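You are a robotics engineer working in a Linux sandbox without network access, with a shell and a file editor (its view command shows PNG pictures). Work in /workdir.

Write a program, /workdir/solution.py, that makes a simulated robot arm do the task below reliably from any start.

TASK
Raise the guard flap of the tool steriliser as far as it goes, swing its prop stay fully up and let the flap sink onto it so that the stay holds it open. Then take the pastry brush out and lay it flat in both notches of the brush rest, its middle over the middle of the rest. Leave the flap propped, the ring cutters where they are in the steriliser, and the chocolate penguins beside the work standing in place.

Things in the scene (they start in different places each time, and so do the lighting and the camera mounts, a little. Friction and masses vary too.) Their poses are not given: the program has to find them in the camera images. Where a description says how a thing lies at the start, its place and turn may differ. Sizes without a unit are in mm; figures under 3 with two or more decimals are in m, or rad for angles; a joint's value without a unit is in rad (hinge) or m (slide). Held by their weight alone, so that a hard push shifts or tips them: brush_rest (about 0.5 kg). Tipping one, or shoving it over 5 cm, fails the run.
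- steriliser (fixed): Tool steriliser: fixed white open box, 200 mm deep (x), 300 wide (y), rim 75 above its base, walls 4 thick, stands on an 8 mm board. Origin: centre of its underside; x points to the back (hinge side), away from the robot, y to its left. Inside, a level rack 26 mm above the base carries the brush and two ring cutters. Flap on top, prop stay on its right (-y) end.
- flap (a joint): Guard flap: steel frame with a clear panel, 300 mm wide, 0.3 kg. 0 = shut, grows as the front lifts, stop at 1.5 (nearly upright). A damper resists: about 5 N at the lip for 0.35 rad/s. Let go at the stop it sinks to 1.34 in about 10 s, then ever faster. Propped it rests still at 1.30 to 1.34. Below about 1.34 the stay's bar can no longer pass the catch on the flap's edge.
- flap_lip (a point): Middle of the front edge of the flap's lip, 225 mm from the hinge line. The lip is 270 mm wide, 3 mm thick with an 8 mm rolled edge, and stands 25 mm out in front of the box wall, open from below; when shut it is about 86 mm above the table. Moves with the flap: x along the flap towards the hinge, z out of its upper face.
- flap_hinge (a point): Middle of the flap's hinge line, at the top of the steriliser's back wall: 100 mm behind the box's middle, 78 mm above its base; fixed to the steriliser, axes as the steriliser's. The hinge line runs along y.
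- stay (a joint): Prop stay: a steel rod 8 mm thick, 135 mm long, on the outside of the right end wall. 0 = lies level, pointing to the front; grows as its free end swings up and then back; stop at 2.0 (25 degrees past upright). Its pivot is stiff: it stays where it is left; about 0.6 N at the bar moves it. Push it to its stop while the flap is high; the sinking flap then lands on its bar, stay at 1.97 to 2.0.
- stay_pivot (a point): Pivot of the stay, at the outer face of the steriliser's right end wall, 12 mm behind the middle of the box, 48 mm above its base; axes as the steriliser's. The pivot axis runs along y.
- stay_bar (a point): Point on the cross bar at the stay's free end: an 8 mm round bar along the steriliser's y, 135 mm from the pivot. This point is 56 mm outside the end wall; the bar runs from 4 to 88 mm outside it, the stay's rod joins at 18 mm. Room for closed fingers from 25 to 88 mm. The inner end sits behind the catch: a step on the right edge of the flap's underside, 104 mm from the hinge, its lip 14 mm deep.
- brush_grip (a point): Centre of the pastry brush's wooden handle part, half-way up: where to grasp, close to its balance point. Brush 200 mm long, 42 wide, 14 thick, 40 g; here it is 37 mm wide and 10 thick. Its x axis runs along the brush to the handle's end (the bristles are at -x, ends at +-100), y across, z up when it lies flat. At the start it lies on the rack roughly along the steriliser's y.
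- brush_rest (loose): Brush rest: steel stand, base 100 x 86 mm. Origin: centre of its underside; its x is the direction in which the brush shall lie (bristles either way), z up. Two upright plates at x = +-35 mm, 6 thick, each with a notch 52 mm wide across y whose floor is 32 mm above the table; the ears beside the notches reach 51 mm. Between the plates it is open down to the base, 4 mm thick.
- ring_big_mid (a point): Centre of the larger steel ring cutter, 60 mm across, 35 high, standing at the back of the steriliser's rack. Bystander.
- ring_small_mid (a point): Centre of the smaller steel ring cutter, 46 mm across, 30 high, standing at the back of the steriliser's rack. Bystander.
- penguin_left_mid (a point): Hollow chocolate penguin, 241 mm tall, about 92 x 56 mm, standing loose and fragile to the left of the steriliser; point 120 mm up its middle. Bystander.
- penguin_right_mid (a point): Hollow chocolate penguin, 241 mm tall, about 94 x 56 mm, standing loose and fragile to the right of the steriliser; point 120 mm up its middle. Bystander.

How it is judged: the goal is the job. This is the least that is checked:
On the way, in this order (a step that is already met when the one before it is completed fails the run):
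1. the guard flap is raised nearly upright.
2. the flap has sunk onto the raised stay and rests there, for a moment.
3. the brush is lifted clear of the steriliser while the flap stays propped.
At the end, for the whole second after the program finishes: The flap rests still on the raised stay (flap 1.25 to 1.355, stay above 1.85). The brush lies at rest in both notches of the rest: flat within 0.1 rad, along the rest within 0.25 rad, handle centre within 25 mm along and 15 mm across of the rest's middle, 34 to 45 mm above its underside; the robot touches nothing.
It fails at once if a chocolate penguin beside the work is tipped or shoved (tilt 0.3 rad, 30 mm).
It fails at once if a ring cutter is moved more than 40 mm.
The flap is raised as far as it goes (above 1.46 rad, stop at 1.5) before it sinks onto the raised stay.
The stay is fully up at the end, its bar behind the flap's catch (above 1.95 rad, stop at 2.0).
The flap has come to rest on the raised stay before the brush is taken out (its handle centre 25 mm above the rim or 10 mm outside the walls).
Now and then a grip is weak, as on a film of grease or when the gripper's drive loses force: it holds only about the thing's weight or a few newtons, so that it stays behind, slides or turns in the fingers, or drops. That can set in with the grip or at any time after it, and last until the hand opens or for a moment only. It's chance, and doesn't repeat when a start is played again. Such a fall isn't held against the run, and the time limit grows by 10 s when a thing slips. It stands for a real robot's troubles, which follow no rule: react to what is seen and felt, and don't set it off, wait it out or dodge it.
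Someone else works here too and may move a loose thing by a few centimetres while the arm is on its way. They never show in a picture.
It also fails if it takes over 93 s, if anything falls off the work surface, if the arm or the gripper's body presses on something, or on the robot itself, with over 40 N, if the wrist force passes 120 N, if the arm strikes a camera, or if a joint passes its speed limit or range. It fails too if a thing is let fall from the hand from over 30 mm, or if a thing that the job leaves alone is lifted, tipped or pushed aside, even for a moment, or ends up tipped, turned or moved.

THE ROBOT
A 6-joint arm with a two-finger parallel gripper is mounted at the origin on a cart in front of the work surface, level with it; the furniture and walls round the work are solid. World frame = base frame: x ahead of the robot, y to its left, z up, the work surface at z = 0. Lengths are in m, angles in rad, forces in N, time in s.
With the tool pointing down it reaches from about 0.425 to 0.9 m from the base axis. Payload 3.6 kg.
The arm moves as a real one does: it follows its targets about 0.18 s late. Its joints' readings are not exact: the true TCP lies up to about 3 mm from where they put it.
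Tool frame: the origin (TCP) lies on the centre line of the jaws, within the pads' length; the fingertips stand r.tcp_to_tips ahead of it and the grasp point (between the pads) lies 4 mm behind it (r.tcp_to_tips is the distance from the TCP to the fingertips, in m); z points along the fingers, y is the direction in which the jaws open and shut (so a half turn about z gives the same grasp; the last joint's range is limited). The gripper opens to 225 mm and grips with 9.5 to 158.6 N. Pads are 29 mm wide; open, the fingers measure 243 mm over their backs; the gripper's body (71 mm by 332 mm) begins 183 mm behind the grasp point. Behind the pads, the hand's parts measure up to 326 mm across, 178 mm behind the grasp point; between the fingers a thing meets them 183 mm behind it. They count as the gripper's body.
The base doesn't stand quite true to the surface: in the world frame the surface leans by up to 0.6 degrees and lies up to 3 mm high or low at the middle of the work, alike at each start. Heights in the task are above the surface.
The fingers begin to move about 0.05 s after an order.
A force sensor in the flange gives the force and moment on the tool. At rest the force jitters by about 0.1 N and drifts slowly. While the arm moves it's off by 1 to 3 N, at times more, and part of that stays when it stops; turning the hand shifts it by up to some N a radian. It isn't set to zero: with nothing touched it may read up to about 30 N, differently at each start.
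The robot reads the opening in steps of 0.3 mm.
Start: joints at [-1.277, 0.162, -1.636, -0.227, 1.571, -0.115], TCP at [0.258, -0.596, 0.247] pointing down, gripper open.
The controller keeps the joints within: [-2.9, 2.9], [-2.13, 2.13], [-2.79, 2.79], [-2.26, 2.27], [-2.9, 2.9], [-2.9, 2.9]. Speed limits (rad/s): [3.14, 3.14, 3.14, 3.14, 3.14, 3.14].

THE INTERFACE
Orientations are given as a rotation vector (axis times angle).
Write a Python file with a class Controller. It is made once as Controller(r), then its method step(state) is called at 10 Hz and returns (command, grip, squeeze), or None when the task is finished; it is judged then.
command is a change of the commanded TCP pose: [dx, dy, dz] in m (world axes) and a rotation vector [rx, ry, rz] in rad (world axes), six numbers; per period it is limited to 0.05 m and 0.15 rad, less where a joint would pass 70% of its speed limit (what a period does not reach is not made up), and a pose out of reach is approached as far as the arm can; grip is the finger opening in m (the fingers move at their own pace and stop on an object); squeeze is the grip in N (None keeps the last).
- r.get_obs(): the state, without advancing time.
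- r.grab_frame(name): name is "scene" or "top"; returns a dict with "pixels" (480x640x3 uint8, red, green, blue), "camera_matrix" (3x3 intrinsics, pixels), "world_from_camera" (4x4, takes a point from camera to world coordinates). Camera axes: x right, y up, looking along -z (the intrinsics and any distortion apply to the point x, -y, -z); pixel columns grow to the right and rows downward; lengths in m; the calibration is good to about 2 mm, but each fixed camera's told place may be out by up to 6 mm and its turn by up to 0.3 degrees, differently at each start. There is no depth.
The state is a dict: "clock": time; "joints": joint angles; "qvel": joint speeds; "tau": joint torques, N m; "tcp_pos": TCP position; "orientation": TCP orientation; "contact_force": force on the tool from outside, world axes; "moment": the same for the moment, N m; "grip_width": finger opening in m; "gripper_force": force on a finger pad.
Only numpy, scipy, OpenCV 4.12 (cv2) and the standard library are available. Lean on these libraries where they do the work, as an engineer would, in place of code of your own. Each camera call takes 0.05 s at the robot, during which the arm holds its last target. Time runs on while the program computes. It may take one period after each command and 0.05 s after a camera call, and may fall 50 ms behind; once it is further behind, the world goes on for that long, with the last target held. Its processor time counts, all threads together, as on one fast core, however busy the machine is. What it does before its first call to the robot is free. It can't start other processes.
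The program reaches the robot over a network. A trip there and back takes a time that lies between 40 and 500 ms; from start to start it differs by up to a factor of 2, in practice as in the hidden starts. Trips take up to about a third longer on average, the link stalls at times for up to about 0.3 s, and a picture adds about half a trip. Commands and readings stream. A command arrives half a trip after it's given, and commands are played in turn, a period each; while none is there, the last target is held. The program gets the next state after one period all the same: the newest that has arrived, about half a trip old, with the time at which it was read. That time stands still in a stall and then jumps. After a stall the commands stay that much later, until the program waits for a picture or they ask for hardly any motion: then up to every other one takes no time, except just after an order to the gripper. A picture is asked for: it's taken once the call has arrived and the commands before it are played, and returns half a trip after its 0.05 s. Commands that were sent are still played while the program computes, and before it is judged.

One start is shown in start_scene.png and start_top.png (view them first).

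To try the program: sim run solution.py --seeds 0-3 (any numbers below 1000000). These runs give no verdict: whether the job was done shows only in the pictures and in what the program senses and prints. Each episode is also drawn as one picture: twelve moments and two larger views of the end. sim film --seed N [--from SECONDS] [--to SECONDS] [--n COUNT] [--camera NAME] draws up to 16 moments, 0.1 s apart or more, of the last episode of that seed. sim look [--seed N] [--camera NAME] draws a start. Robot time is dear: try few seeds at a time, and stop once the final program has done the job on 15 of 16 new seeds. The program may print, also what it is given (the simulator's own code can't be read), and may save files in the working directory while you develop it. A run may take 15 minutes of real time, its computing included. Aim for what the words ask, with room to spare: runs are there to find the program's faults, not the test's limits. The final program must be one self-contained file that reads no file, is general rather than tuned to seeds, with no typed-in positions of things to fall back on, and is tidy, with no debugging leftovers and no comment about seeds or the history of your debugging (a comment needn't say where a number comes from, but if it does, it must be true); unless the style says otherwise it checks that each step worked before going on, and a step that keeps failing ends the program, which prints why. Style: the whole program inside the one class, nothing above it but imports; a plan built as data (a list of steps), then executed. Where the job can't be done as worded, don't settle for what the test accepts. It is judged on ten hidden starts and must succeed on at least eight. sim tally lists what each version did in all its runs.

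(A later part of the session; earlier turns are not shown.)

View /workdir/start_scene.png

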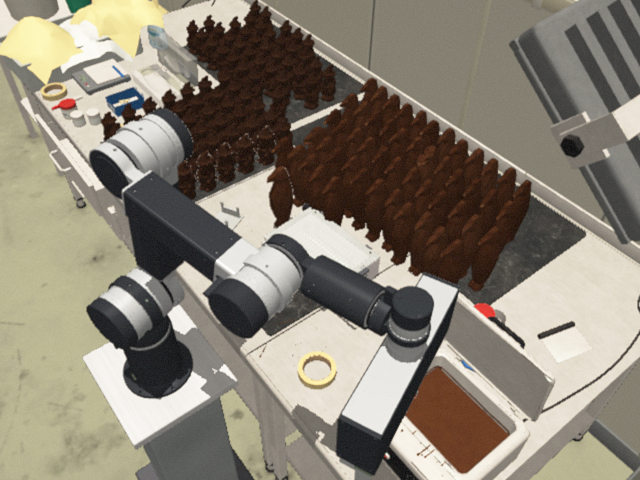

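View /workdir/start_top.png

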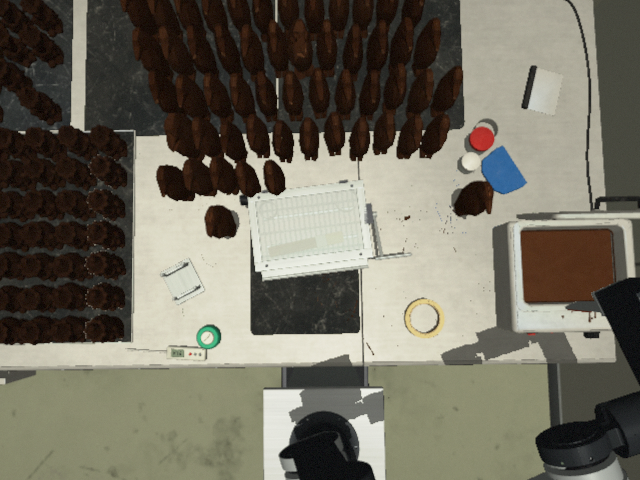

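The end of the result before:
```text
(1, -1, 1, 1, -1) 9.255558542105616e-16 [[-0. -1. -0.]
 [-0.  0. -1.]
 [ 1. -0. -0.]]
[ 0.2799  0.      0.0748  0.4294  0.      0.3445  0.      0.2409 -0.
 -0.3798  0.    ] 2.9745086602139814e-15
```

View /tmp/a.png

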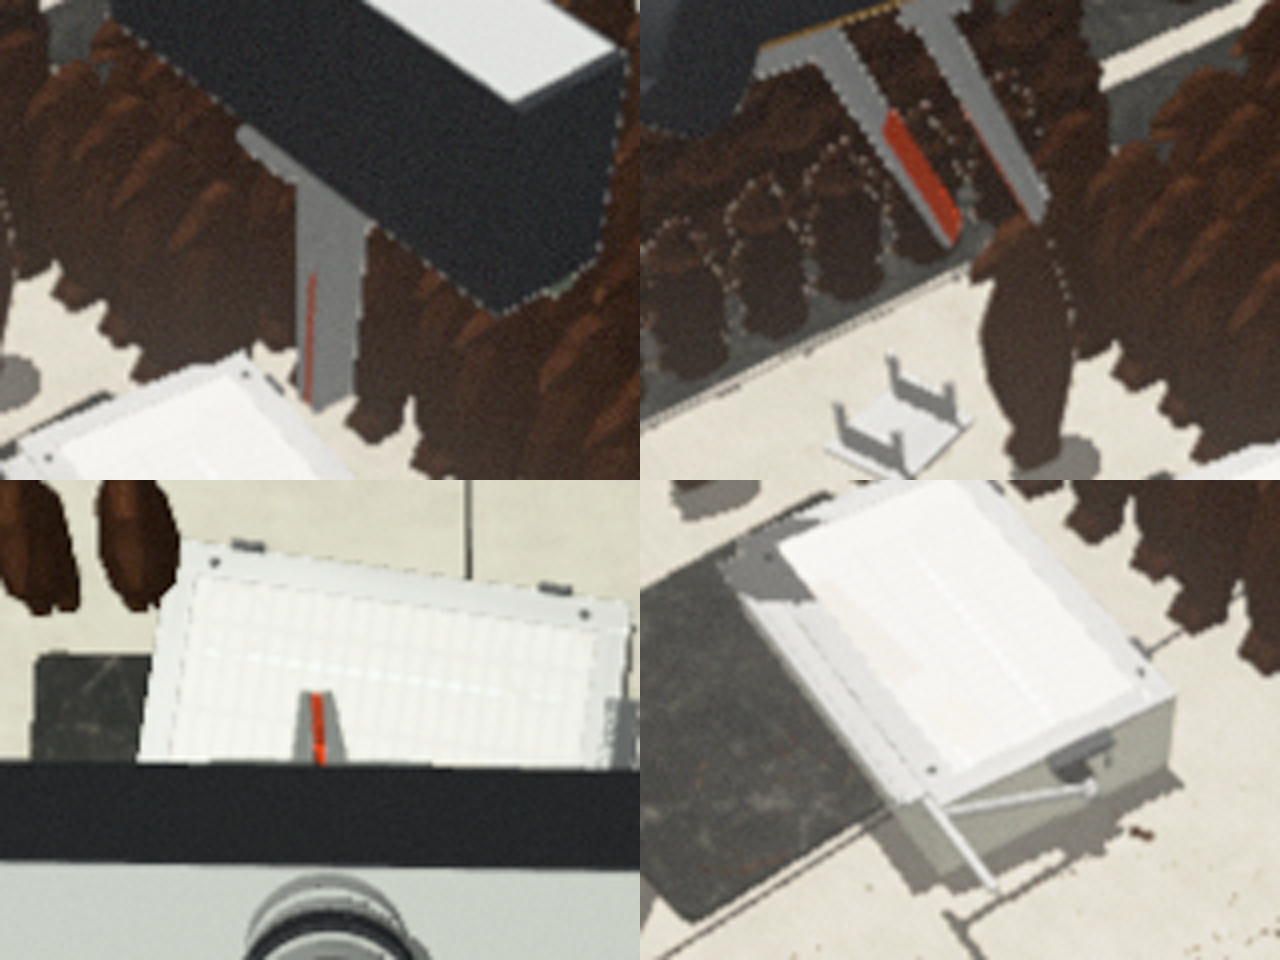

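```bash
cd /workdir; cat > dev/kin.py <<'E'
import numpy as np
from scipy.spatial.transform import Rotation as R
d1,d4,a2,a3,d5,d6=0.2799,0.0748,0.4294,0.3445,0.2409,0.3798
M=np.array([[0,-1,0],[0,0,-1],[1,0,0.]])
def fk(q):
    R1=R.from_euler('z',q[0]);R2=R1*R.from_euler('y',q[1]);R3=R2*R.from_euler('y',-q[2]);R4=R3*R.from_euler('y',q[3]);R5=R4*R.from_euler('z',q[4]);R6=R5*R.from_euler('y',-q[5])
    s=np.array([0,0,d1])+R1.apply([0,d4,0]);e=s+R2.apply([0,0,a2]);j4=e+R3.apply([0,0,a3]);w=j4+R4.apply([0,0,d5]);p=w-R5.apply([0,d6,0])
    return p,R6.as_matrix()@M,(s,e,j4,w)
def ik(p,T):
    t=T[:,2];w=p-d6*t
    r=np.hypot(w[0],w[1]);q1=np.arctan2(w[1],w[0])-np.arcsin(d4/r)
    R1=R.from_euler('z',q1).as_matrix();tl=R1.T@t;wl=R1.T@w
    q5=np.arccos(-tl[1]);ph=np.arctan2(-tl[2],tl[0])
    j=wl-d5*np.array([np.sin(ph),0,np.cos(ph)]);x,z=j[0],j[2]-d1
    c=(x*x+z*z-a2*a2-a3*a3)/(2*a2*a3)
    if abs(c)>1: return np.full(6,np.nan)
    e=np.arccos(c);q2=np.arctan2(x,z)-np.arctan2(a3*np.sin(e),a2+a3*np.cos(e));q4=ph-q2-e
    R5=R1@R.from_euler('y',ph).as_matrix()@R.from_euler('z',q5).as_matrix()
    E=R5.T@T@M.T;q6=-np.arctan2(E[0,2],E[0,0])
    return np.array([q1,q2,-e,q4,q5,q6])
def tool(t,jaw):
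    z=np.array(t,float);z/=np.linalg.norm(z);y=np.array(jaw,float);y-=z*(y@z);y/=np.linalg.norm(y)
    return np.c_[np.cross(y,z),y,z]
if __name__=='__main__':
    np.set_printoptions(precision=2,suppress=True,linewidth=150)
    q=np.array([-1.277,0.162,-1.636,-0.227,1.571,-0.115]);p,T,_=fk(q);print(p,ik(p,T))
    for P in ([0.43,-0.1,0.06],[0.43,-0.22,0.04],[0.43,0.08,0.06]):
      for sy in ((0,0.5,0.8,1.1,1.5) if P[1]<0 else (-0.5,-1,-1.5)):
        for g in (0.3,0.5,0.7):
            T=tool([np.tan(g),sy,-1],[0,-1,0]);q=ik(np.array(P),T);print(P,sy,g,q,fk(q)[2][2] if q[0]==q[0] else '')
E
python3 dev/kin.py; for s in $(seq 6 29); do sim look --seed $s --camera top >/dev/null; done; python3 -c "
import cv2,numpy as np
ids=list(range(1,7))+list(range(8,32))
for s,i in enumerate(ids): cv2.imwrite(f'data/top{s}.png',cv2.imread(f'pics/look_{i}.png'))
ims=[cv2.resize(cv2.imread(f'data/top{s}.png')[170:350,110:250],None,fx=2,fy=2,interpolation=cv2.INTER_CUBIC) for s in range(30)]
cv2.imwrite('/tmp/a.png',np.vstack([np.hstack(ims[i:i+6]) for i in range(0,30,6)]))"
```

View /tmp/a.png

```text
[ 0.26 -0.6   0.25] [-1.28  0.16 -1.64 -0.23  1.57 -0.11]
[0.43, -0.1, 0.06] 0 0.3 [-0.53  0.15 -2.91 -1.76  1.72 -0.51] [0.12 0.02 0.36]
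[0.43, -0.1, 0.06] 0 0.5 [nan nan nan nan nan nan] 
[0.43, -0.1, 0.06] 0 0.7 [nan nan nan nan nan nan] 
[0.43, -0.1, 0.06] 0.5 0.3 [-0.85 -0.05 -2.57 -0.78  2.08 -0.97] [ 0.17 -0.08  0.43]
[0.43, -0.1, 0.06] 0.5 0.5 [-0.97 -0.03 -2.78 -1.08  2.2  -1.11] [ 0.13 -0.05  0.39]
[0.43, -0.1, 0.06] 0.5 0.7 [-1.11  0.39 -3.05 -1.8   2.34 -1.27] [ 0.09 -0.02  0.35]
[0.43, -0.1, 0.06] 0.8 0.3 [-0.93  0.06 -2.37 -0.43  2.16 -1.16] [ 0.21 -0.16  0.45]
[0.43, -0.1, 0.06] 0.8 0.5 [-1.02  0.01 -2.55 -0.6   2.26 -1.32] [ 0.16 -0.13  0.42]
[0.43, -0.1, 0.06] 0.8 0.7 [-1.14  0.01 -2.73 -0.82  2.37 -1.49] [ 0.13 -0.09  0.39]
[0.43, -0.1, 0.06] 1.1 0.3 [-0.96  0.18 -2.2  -0.19  2.19 -1.3 ] [ 0.24 -0.22  0.45]
[0.43, -0.1, 0.06] 1.1 0.5 [-1.04  0.12 -2.35 -0.31  2.28 -1.47] [ 0.2  -0.19  0.43]
[0.43, -0.1, 0.06] 1.1 0.7 [-1.14  0.08 -2.52 -0.46  2.37 -1.65] [ 0.16 -0.16  0.41]
[0.43, -0.1, 0.06] 1.5 0.3 [-0.98  0.32 -2.03  0.04  2.21 -1.42] [ 0.27 -0.28  0.44]
[0.43, -0.1, 0.06] 1.5 0.5 [-1.05  0.27 -2.16 -0.06  2.28 -1.61] [ 0.24 -0.26  0.43]
[0.43, -0.1, 0.06] 1.5 0.7 [-1.12  0.22 -2.3  -0.17  2.36 -1.79] [ 0.19 -0.23  0.42]
[0.43, -0.22, 0.04] 0 0.3 [-0.8   0.26 -2.78 -1.69  1.78 -0.78] [ 0.15 -0.05  0.35]
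[0.43, -0.22, 0.04] 0 0.5 [-0.95  0.93 -3.03 -2.69  1.97 -0.89] [ 0.11 -0.03  0.3 ]
[0.43, -0.22, 0.04] 0 0.7 [nan nan nan nan nan nan] 
[0.43, -0.22, 0.04] 0.5 0.3 [-1.01  0.14 -2.36 -0.68  2.04 -1.14] [ 0.2  -0.19  0.43]
[0.43, -0.22, 0.04] 0.5 0.5 [-1.12  0.15 -2.54 -0.91  2.18 -1.29] [ 0.16 -0.16  0.4 ]
[0.43, -0.22, 0.04] 0.5 0.7 [-1.24  0.24 -2.72 -1.19  2.33 -1.45] [ 0.12 -0.13  0.36]
[0.43, -0.22, 0.04] 0.8 0.3 [-1.06  0.26 -2.12 -0.32  2.1  -1.3 ] [ 0.24 -0.27  0.44]
[0.43, -0.22, 0.04] 0.8 0.5 [-1.14  0.22 -2.28 -0.47  2.21 -1.46] [ 0.19 -0.24  0.42]
[0.43, -0.22, 0.04] 0.8 0.7 [-1.24  0.22 -2.45 -0.64  2.33 -1.63] [ 0.15 -0.21  0.39]
[0.43, -0.22, 0.04] 1.1 0.3 [-1.08  0.39 -1.92 -0.06  2.12 -1.41] [ 0.26 -0.33  0.44]
[0.43, -0.22, 0.04] 1.1 0.5 [-1.15  0.34 -2.07 -0.18  2.21 -1.58] [ 0.22 -0.31  0.43]
[0.43, -0.22, 0.04] 1.1 0.7 [-1.23  0.3  -2.22 -0.31  2.32 -1.76] [ 0.18 -0.28  0.41]
[0.43, -0.22, 0.04] 1.5 0.3 [-1.08  0.53 -1.72  0.18  2.13 -1.51] [ 0.29 -0.39  0.43]
[0.43, -0.22, 0.04] 1.5 0.5 [-1.14  0.48 -1.85  0.09  2.21 -1.69] [ 0.25 -0.38  0.42]
[0.43, -0.22, 0.04] 1.5 0.7 [-1.21  0.43 -1.99 -0.02  2.29 -1.87] [ 0.21 -0.36  0.41]
[0.43, 0.08, 0.06] -0.5 0.3 [ 0.45  0.15 -2.71 -1.35  1.04  0.51] [0.11 0.14 0.37]
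[0.43, 0.08, 0.06] -0.5 0.5 [ 0.51  0.67 -2.95 -2.27  0.97  0.54] [0.06 0.12 0.31]
[0.43, 0.08, 0.06] -0.5 0.7 [nan nan nan nan nan nan] 
[0.43, 0.08, 0.06] -1 0.3 [ 0.62  0.21 -2.43 -0.75  0.82  0.87] [0.16 0.21 0.4 ]
[0.43, 0.08, 0.06] -1 0.5 [ 0.68  0.28 -2.63 -1.14  0.74  0.95] [0.11 0.18 0.36]
[0.43, 0.08, 0.06] -1 0.7 [ 0.73  0.64 -2.84 -1.87  0.65  0.99] [0.06 0.15 0.3 ]
[0.43, 0.08, 0.06] -1.5 0.3 [ 0.68  0.32 -2.21 -0.35  0.73  1.12] [0.21 0.27 0.41]
[0.43, 0.08, 0.06] -1.5 0.5 [ 0.72  0.3  -2.37 -0.57  0.66  1.24] [0.16 0.24 0.38]
[0.43, 0.08, 0.06] -1.5 0.7 [ 0.77  0.35 -2.55 -0.92  0.58  1.33] [0.11 0.21 0.35]
[ WARN:0@0.275] global loadsave.cpp:275 findDecoder imread_('pics/look_8.png'): can't open/read file: check file path/integrity
Traceback (most recent call last):
  File "<string>", line 4, in <module>
    for s,i in enumerate(ids): cv2.imwrite(f'data/top{s}.png',cv2.imread(f'pics/look_{i}.png'))
                               ~~~~~~~~~~~^^^^^^^^^^^^^^^^^^^^^^^^^^^^^^^^^^^^^^^^^^^^^^^^^^^^^
cv2.error: OpenCV(4.12.0) /io/opencv/modules/imgcodecs/src/loadsave.cpp:1146: error: (-215:Assertion failed) !_img.empty() in function 'imwrite'
```

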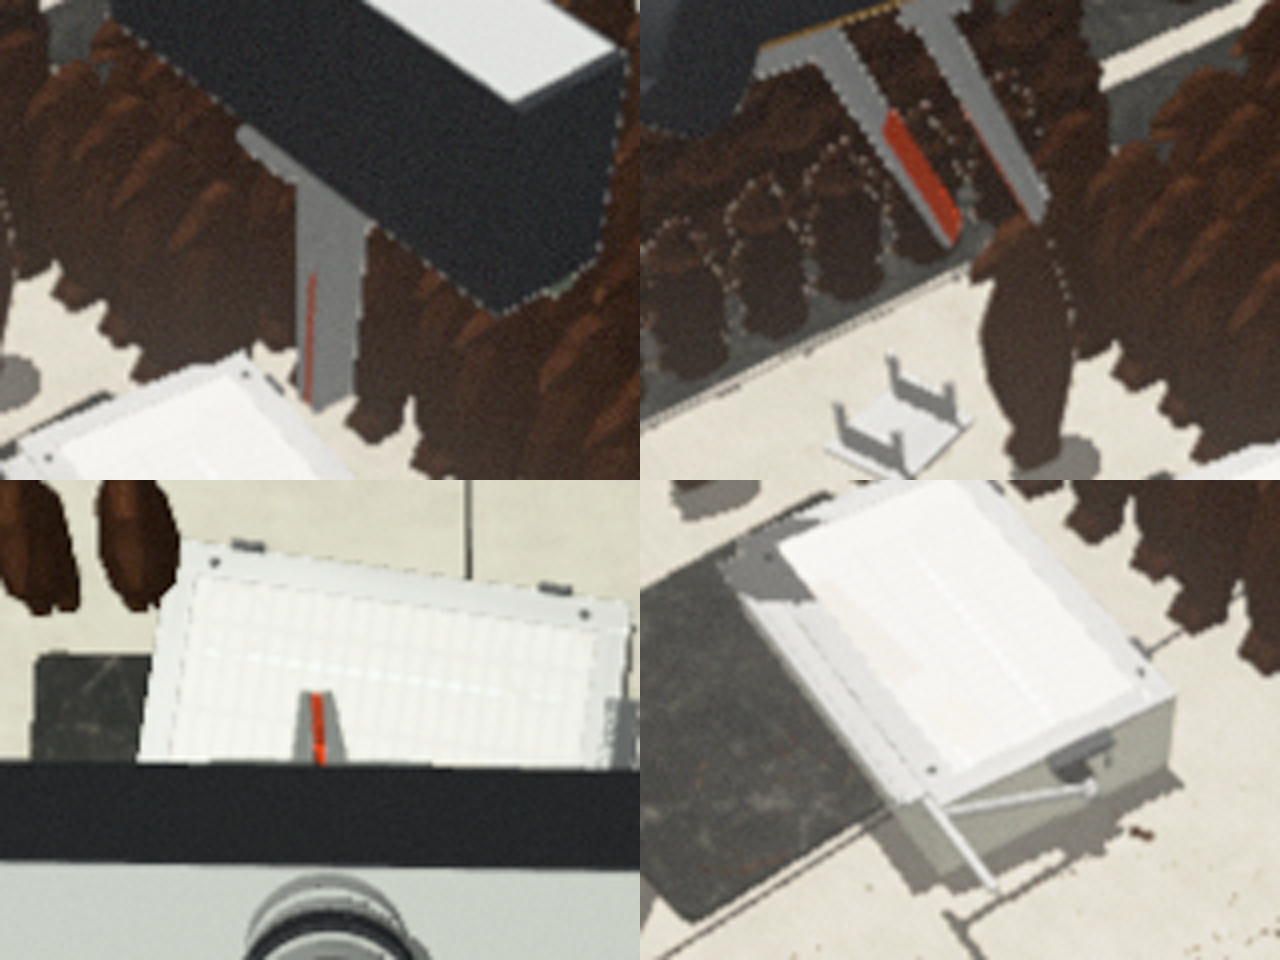

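```bash
cd /workdir; ls pics; python3 -c "
import cv2,numpy as np,glob
ids=sorted(int(f.split('_')[1][:-4]) for f in glob.glob('pics/look_*'));ids.remove(7)
for s,i in enumerate(ids): cv2.imwrite(f'data/top{s}.png',cv2.imread(f'pics/look_{i}.png'))
ims=[cv2.resize(cv2.imread(f'data/top{s}.png')[170:350,110:250],None,fx=2,fy=2,interpolation=cv2.INTER_CUBIC) for s in range(30)]
cv2.imwrite('/tmp/a.png',np.vstack([np.hstack(ims[i:i+6]) for i in range(0,30,6)]))"
```

View /tmp/a.png

```text
film_1_0.png
look_1.png
look_10.png
look_11.png
look_12.png
look_13.png
look_14.png
look_15.png
look_16.png
look_17.png
look_18.png
look_19.png
look_2.png
look_20.png
look_21.png
look_22.png
look_23.png
look_24.png
look_25.png
look_26.png
look_27.png
look_28.png
look_29.png
look_3.png
look_30.png
look_31.png
look_32.png
look_4.png
look_5.png
look_6.png
look_7.png
look_9.png
```

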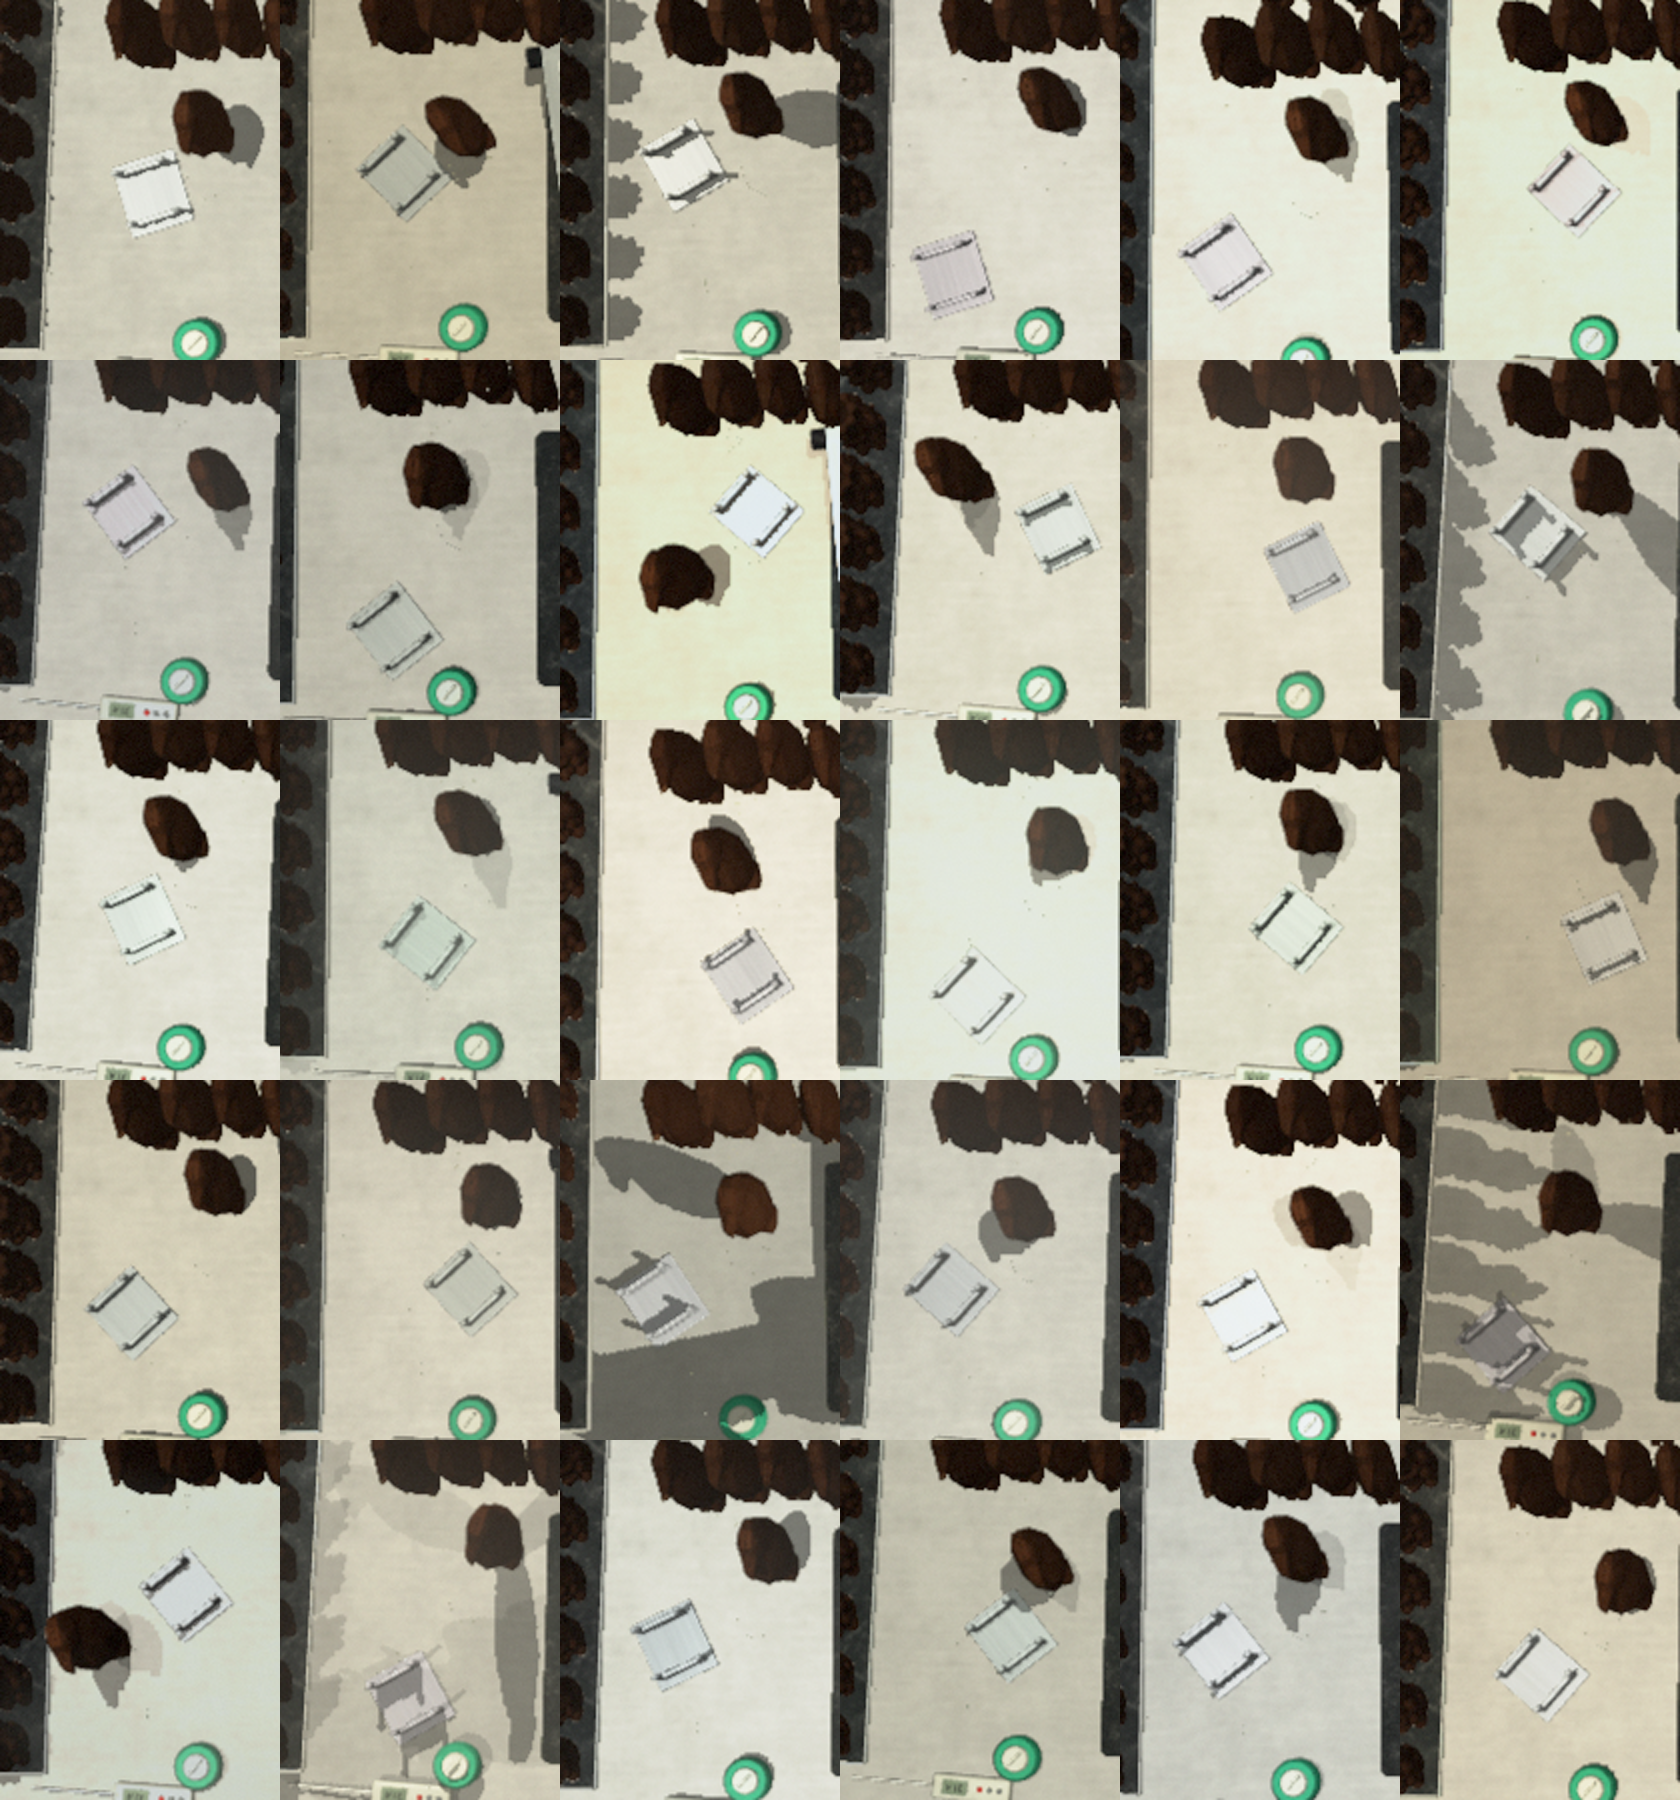

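```bash
cd /workdir; cat > dev/v0.py <<'E'
import pickle,cv2,numpy as np
log,fr=pickle.load(open('data/probe.pkl','rb'))
cam=fr[0][0]
def proj(cam,P):
    T=cam['world_from_camera'];c=(np.asarray(P)-T[:3,3])@T[:3,:3]*[1,-1,-1];u=c@cam['camera_matrix'].T
    return u[...,:2]/u[...,2:]
def rect(img,cam,c,yaw,z,hx,hy,res):
    xs=np.arange(hx,-hx-1e-9,-res);ys=np.arange(hy,-hy-1e-9,-res);X,Y=np.meshgrid(xs,ys,indexing='ij')
    P=np.stack([c[0]+X*np.cos(yaw)-Y*np.sin(yaw),c[1]+X*np.sin(yaw)+Y*np.cos(yaw),X*0+z],-1)
    return cv2.remap(img,proj(cam,P).astype(np.float32),None,cv2.INTER_CUBIC)
def find(img):
    g=cv2.cvtColor(img,cv2.COLOR_BGR2GRAY).astype(np.float32)
    bh=cv2.morphologyEx(g,cv2.MORPH_CLOSE,np.ones((1,5)))
    for k in (np.ones((5,1)),np.eye(5),np.eye(5)[::-1]): bh=np.minimum(bh,cv2.morphologyEx(g,cv2.MORPH_CLOSE,k.astype(np.uint8)))
    bh=cv2.GaussianBlur((bh-g)/(bh+40),(0,0),0.8)
    return bh
if __name__=='__main__':
    ims=[]
    for s in [0,1,4,8,11,20,23,25,17]:
        im=cv2.imread(f'data/top{s}.png');b=find(im)
        ims.append(np.hstack([cv2.resize(x[160:310,240:450],None,fx=2,fy=2,interpolation=cv2.INTER_CUBIC) for x in (im,cv2.cvtColor(np.clip(b*1500,0,255).astype(np.uint8),8))]))
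    cv2.imwrite('/tmp/a.png',np.vstack([np.hstack(ims[i:i+2]) for i in range(0,8,2)]))
    cv2.imwrite('/tmp/b.png',rect(cam['pixels'][...,::-1].copy(),cam,(0.57,-0.045),-0.15,0.088,0.175,0.275,0.0005))
E
python3 dev/v0.py
```

View /tmp/a.png

View /tmp/b.png

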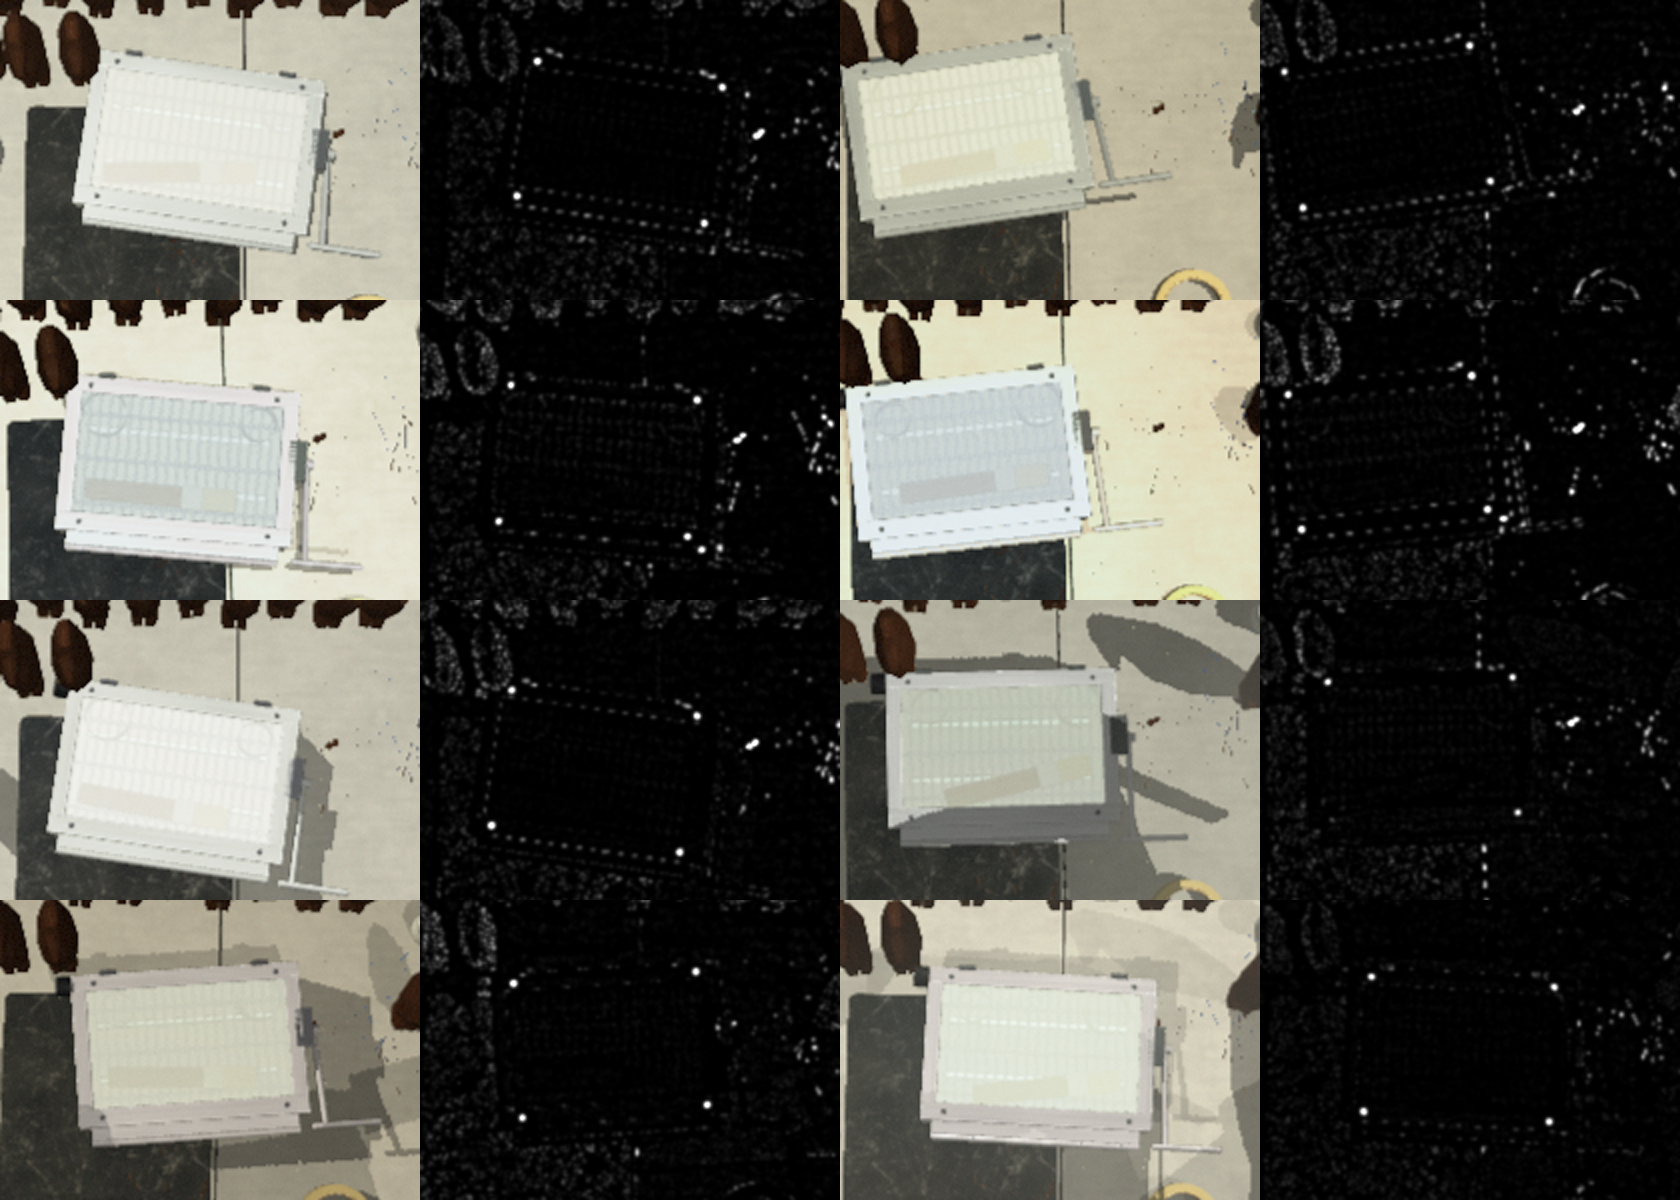

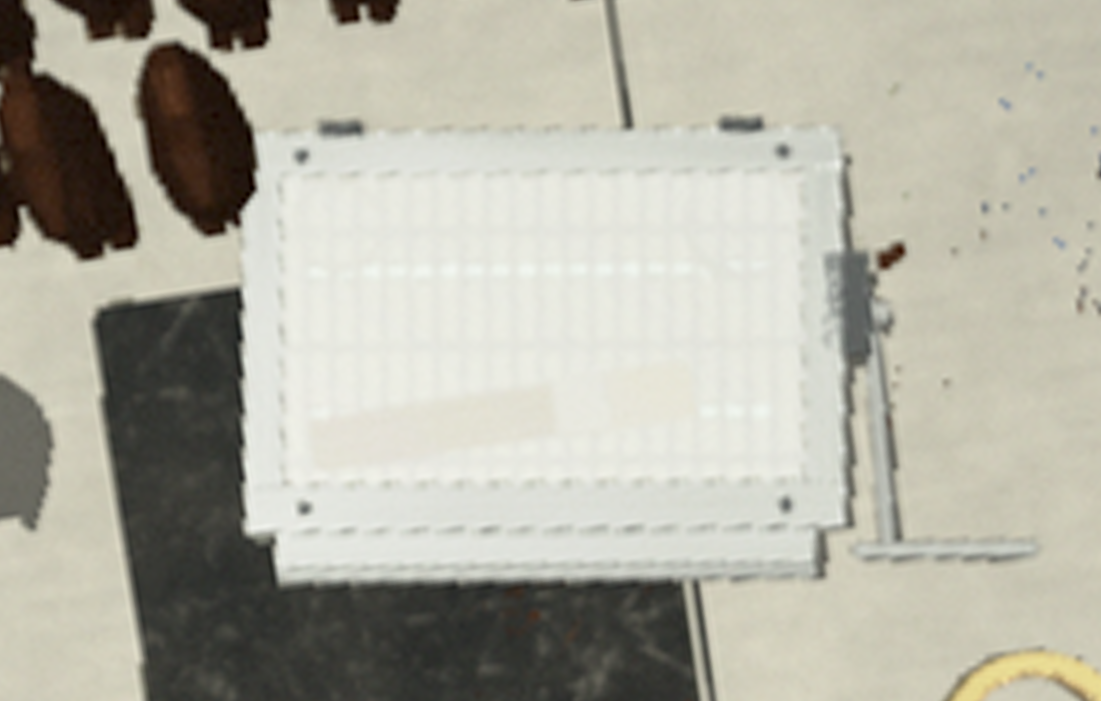

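```bash
cd /workdir; cat > dev/v1.py <<'E'
import sys;sys.path.insert(0,'dev')
from v0 import *
from scipy import ndimage as ni
import itertools
def unproj(cam,uv,z):
    T=cam['world_from_camera'];d=np.c_[uv,np.ones(len(uv))]@np.linalg.inv(cam['camera_matrix']).T*[1,-1,-1]@T[:3,:3].T
    return T[:3,3]+d*((z-T[2,3])/d[:,2])[:,None]
S=np.array([[.088,.12],[.088,-.12],[-.088,.12],[-.088,-.12]])
ims=[]
for s in range(30):
    im=cv2.imread(f'data/top{s}.png');b=find(im)
    pk=(b==ni.maximum_filter(b,5))&(b>0.05)&(cv2.blur(im[...,1],(7,7))>70);v,u=np.nonzero(pk);P=unproj(cam,np.c_[u,v],0.088)[:,:2];w=np.minimum(b[v,u],.15)
    best=(0,)
    for i,j in itertools.permutations(range(len(P)),2):
        d=P[i]-P[j]
        if abs(np.hypot(*d)-.24)<.007 and d[1]>.2 and abs(P[i,1]-.12)<.15 and .4<P[i,0]<.75:
            yaw=np.arctan2(-d[0],d[1]);Rm=np.array([[np.cos(yaw),-np.sin(yaw)],[np.sin(yaw),np.cos(yaw)]])
            for sg in (1,-1):
                c=(P[i]+P[j])/2+sg*.088*Rm[:,0];D=np.linalg.norm((c+S@Rm.T)[:,None]-P,axis=2)
                sc=(w*np.exp(-(D/.006)**2)).max(1).sum()
                if sc>best[0]: best=(sc,c,yaw)
    print(s,np.round(best[0],2),best[1].round(3),round(best[2],2))
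    r=rect(im,cam,best[1],best[2],0.043,0.11,0.16,0.001).astype(float)
    lo,hi=np.percentile(r[35:190,35:285],(1,99));r=np.clip((r-lo)/(hi-lo)*220+20,0,255).astype(np.uint8)
    cv2.rectangle(r,(14,14),(306,206),(0,0,255));ims.append(r)
cv2.imwrite('/tmp/a.png',np.vstack([np.hstack(ims[i:i+5]) for i in range(0,30,5)]))
E
python3 dev/v1.py
```

View /tmp/a.png

```text
0 0.57 [ 0.581 -0.044] -0.14
1 0.55 [0.602 0.051] 0.14
2 0.51 [ 0.579 -0.025] -0.09
3 0.56 [ 0.57  -0.037] 0.04
4 0.6 [ 0.556 -0.015] -0.08
5 0.37 [ 0.581 -0.01 ] -0.03
6 0.48 [ 0.593 -0.015] -0.05
7 0.56 [ 0.572 -0.015] -0.06
8 0.52 [0.568 0.051] 0.11
9 0.4 [ 0.605 -0.042] 0.07
10 0.45 [ 0.612 -0.011] -0.06
11 0.58 [ 0.542 -0.01 ] -0.14
12 0.45 [ 0.592 -0.029] 0.05
13 0.57 [0.577 0.03 ] 0.04
14 0.44 [ 0.584 -0.02 ] 0.13
15 0.57 [ 0.564 -0.037] -0.08
16 0.4 [ 0.595 -0.018] -0.04
17 0.53 [ 0.616 -0.043] -0.02
18 0.48 [0.579 0.022] 0.05
19 0.39 [0.561 0.031] 0.07
20 0.43 [0.572 0.005] 0.03
21 0.39 [0.575 0.006] -0.05
22 0.43 [ 0.558 -0.038] 0.04
23 0.49 [ 0.576 -0.03 ] 0.07
24 0.54 [ 0.584 -0.026] 0.0
25 0.5 [ 0.57  -0.042] -0.05
26 0.5 [ 0.577 -0.025] 0.07
27 0.44 [ 0.605 -0.009] -0.06
28 0.58 [ 0.564 -0.001] 0.02
29 0.55 [ 0.543 -0.008] -0.06
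```

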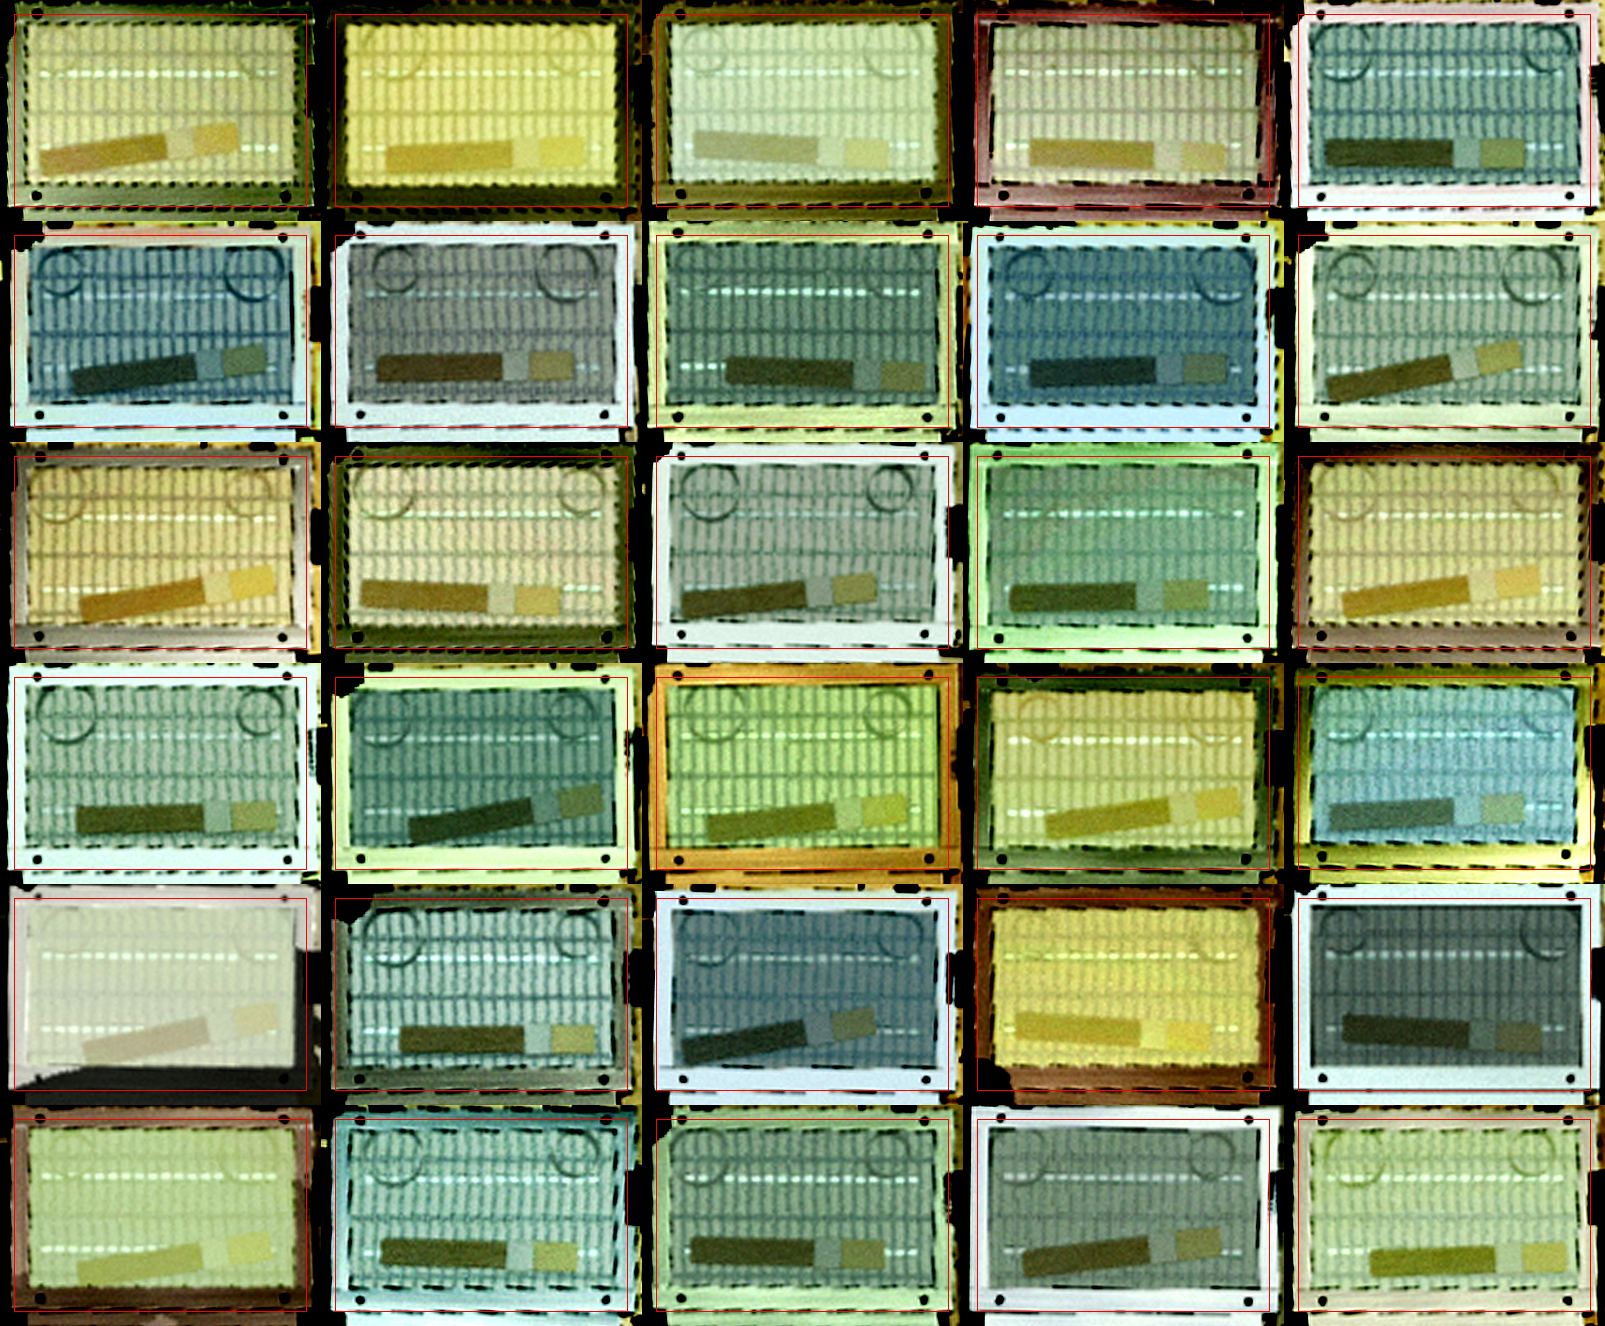

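```bash
cd /workdir; cat > dev/v2.py <<'E'
import sys;sys.path.insert(0,'dev')
from v0 import *
from scipy.spatial.transform import Rotation as R
import itertools
def box(lo,hi): return np.array(list(itertools.product(*zip(lo,hi))))
ims=[]
for k,c in ((1,1),(2,0),(4,1),(3,1),(4,0),(2,1)):
    cam=fr[k][c];st=fr[k][2];Rm=R.from_rotvec(st['orientation']);w=st['grip_width']/2
    W=lambda P:Rm.apply(P)+st['tcp_pos']
    u0=proj(cam,W([0,0,-0.06])).round().astype(int)-40;Z=7
    im=cv2.resize(cam['pixels'][u0[1]:u0[1]+80,u0[0]:u0[0]+80,::-1],None,fx=Z,fy=Z,interpolation=cv2.INTER_CUBIC)
    for sg in (1,-1):
        B=box([-.0145,sg*w,-.09],[.0145,sg*(w+.003),.008]);h=cv2.convexHull(((proj(cam,W(B))-u0+.5)*Z).astype(np.int32));cv2.polylines(im,[h],True,(0,255,0))
    B=box([-.0355,-.166,-.33],[.0355,.166,-.187]);h=cv2.convexHull(((proj(cam,W(B))-u0+.5)*Z).astype(np.int32));cv2.polylines(im,[h],True,(255,255,0))
    ims.append(im);print(w)
cv2.imwrite('/tmp/a.png',np.vstack([np.hstack(ims[:3]),np.hstack(ims[3:])]))
for i in range(5,30): print(i,round(log[i]['clock'],3),log[i]['tcp_pos'][2].round(4),log[i]['contact_force'].round(1),round(log[i]['grip_width'],3))
print(0.246+0.12*(1-np.cos(np.linspace(0,np.pi,16)))/2)
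E
python3 dev/v2.py
```

View /tmp/a.png

```text
0.000277
0.000277
0.0300545
0.000277
0.0300545
0.000277
5 0.483 0.246 [  6.9  13.  -22.2] 0.225
6 0.583 0.246 [  6.8  13.3 -22.1] 0.225
7 0.917 0.2461 [  6.9  13.3 -21.9] 0.225
8 1.017 0.2461 [  6.8  13.  -22.1] 0.225
9 1.117 0.2471 [  6.4  13.6 -22.5] 0.225
10 1.217 0.2499 [  7.4  13.3 -24.4] 0.225
11 1.317 0.2562 [  5.8  13.3 -23.6] 0.225
12 1.417 0.2653 [  6.4  13.5 -23.7] 0.225
13 1.517 0.2758 [  7.2  14.2 -22.9] 0.225
14 1.617 0.2873 [  6.5  14.  -22. ] 0.225
15 1.717 0.2993 [  7.3  14.5 -22.6] 0.225
16 1.817 0.3116 [  6.6  13.5 -23.1] 0.225
17 1.917 0.3237 [  7.7  13.2 -21.8] 0.225
18 2.017 0.3351 [  6.7  13.1 -22. ] 0.225
19 2.117 0.3457 [  6.2  13.1 -21.3] 0.225
20 2.217 0.355 [  5.7  12.8 -21.6] 0.225
21 2.317 0.362 [  6.5  14.2 -20.7] 0.225
22 2.417 0.3666 [  6.9  13.5 -21.9] 0.225
23 2.517 0.3684 [  6.9  13.1 -21.8] 0.216
24 2.617 0.3681 [  6.2  13.  -22.3] 0.202
25 2.717 0.3681 [  7.   12.2 -20.9] 0.189
26 2.817 0.3668 [  6.5  12.3 -22.3] 0.176
27 2.917 0.3659 [  7.2  12.5 -22.4] 0.162
28 3.017 0.3657 [  5.   10.6 -20.6] 0.148
29 3.117 0.3658 [  6.1  12.9 -22.8] 0.135
[0.246      0.24731114 0.25118727 0.25745898 0.26585216 0.276
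 0.28745898 0.29972829 0.31227171 0.32454102 0.336      0.34614784
 0.35454102 0.36081273 0.36468886 0.366     ]
```

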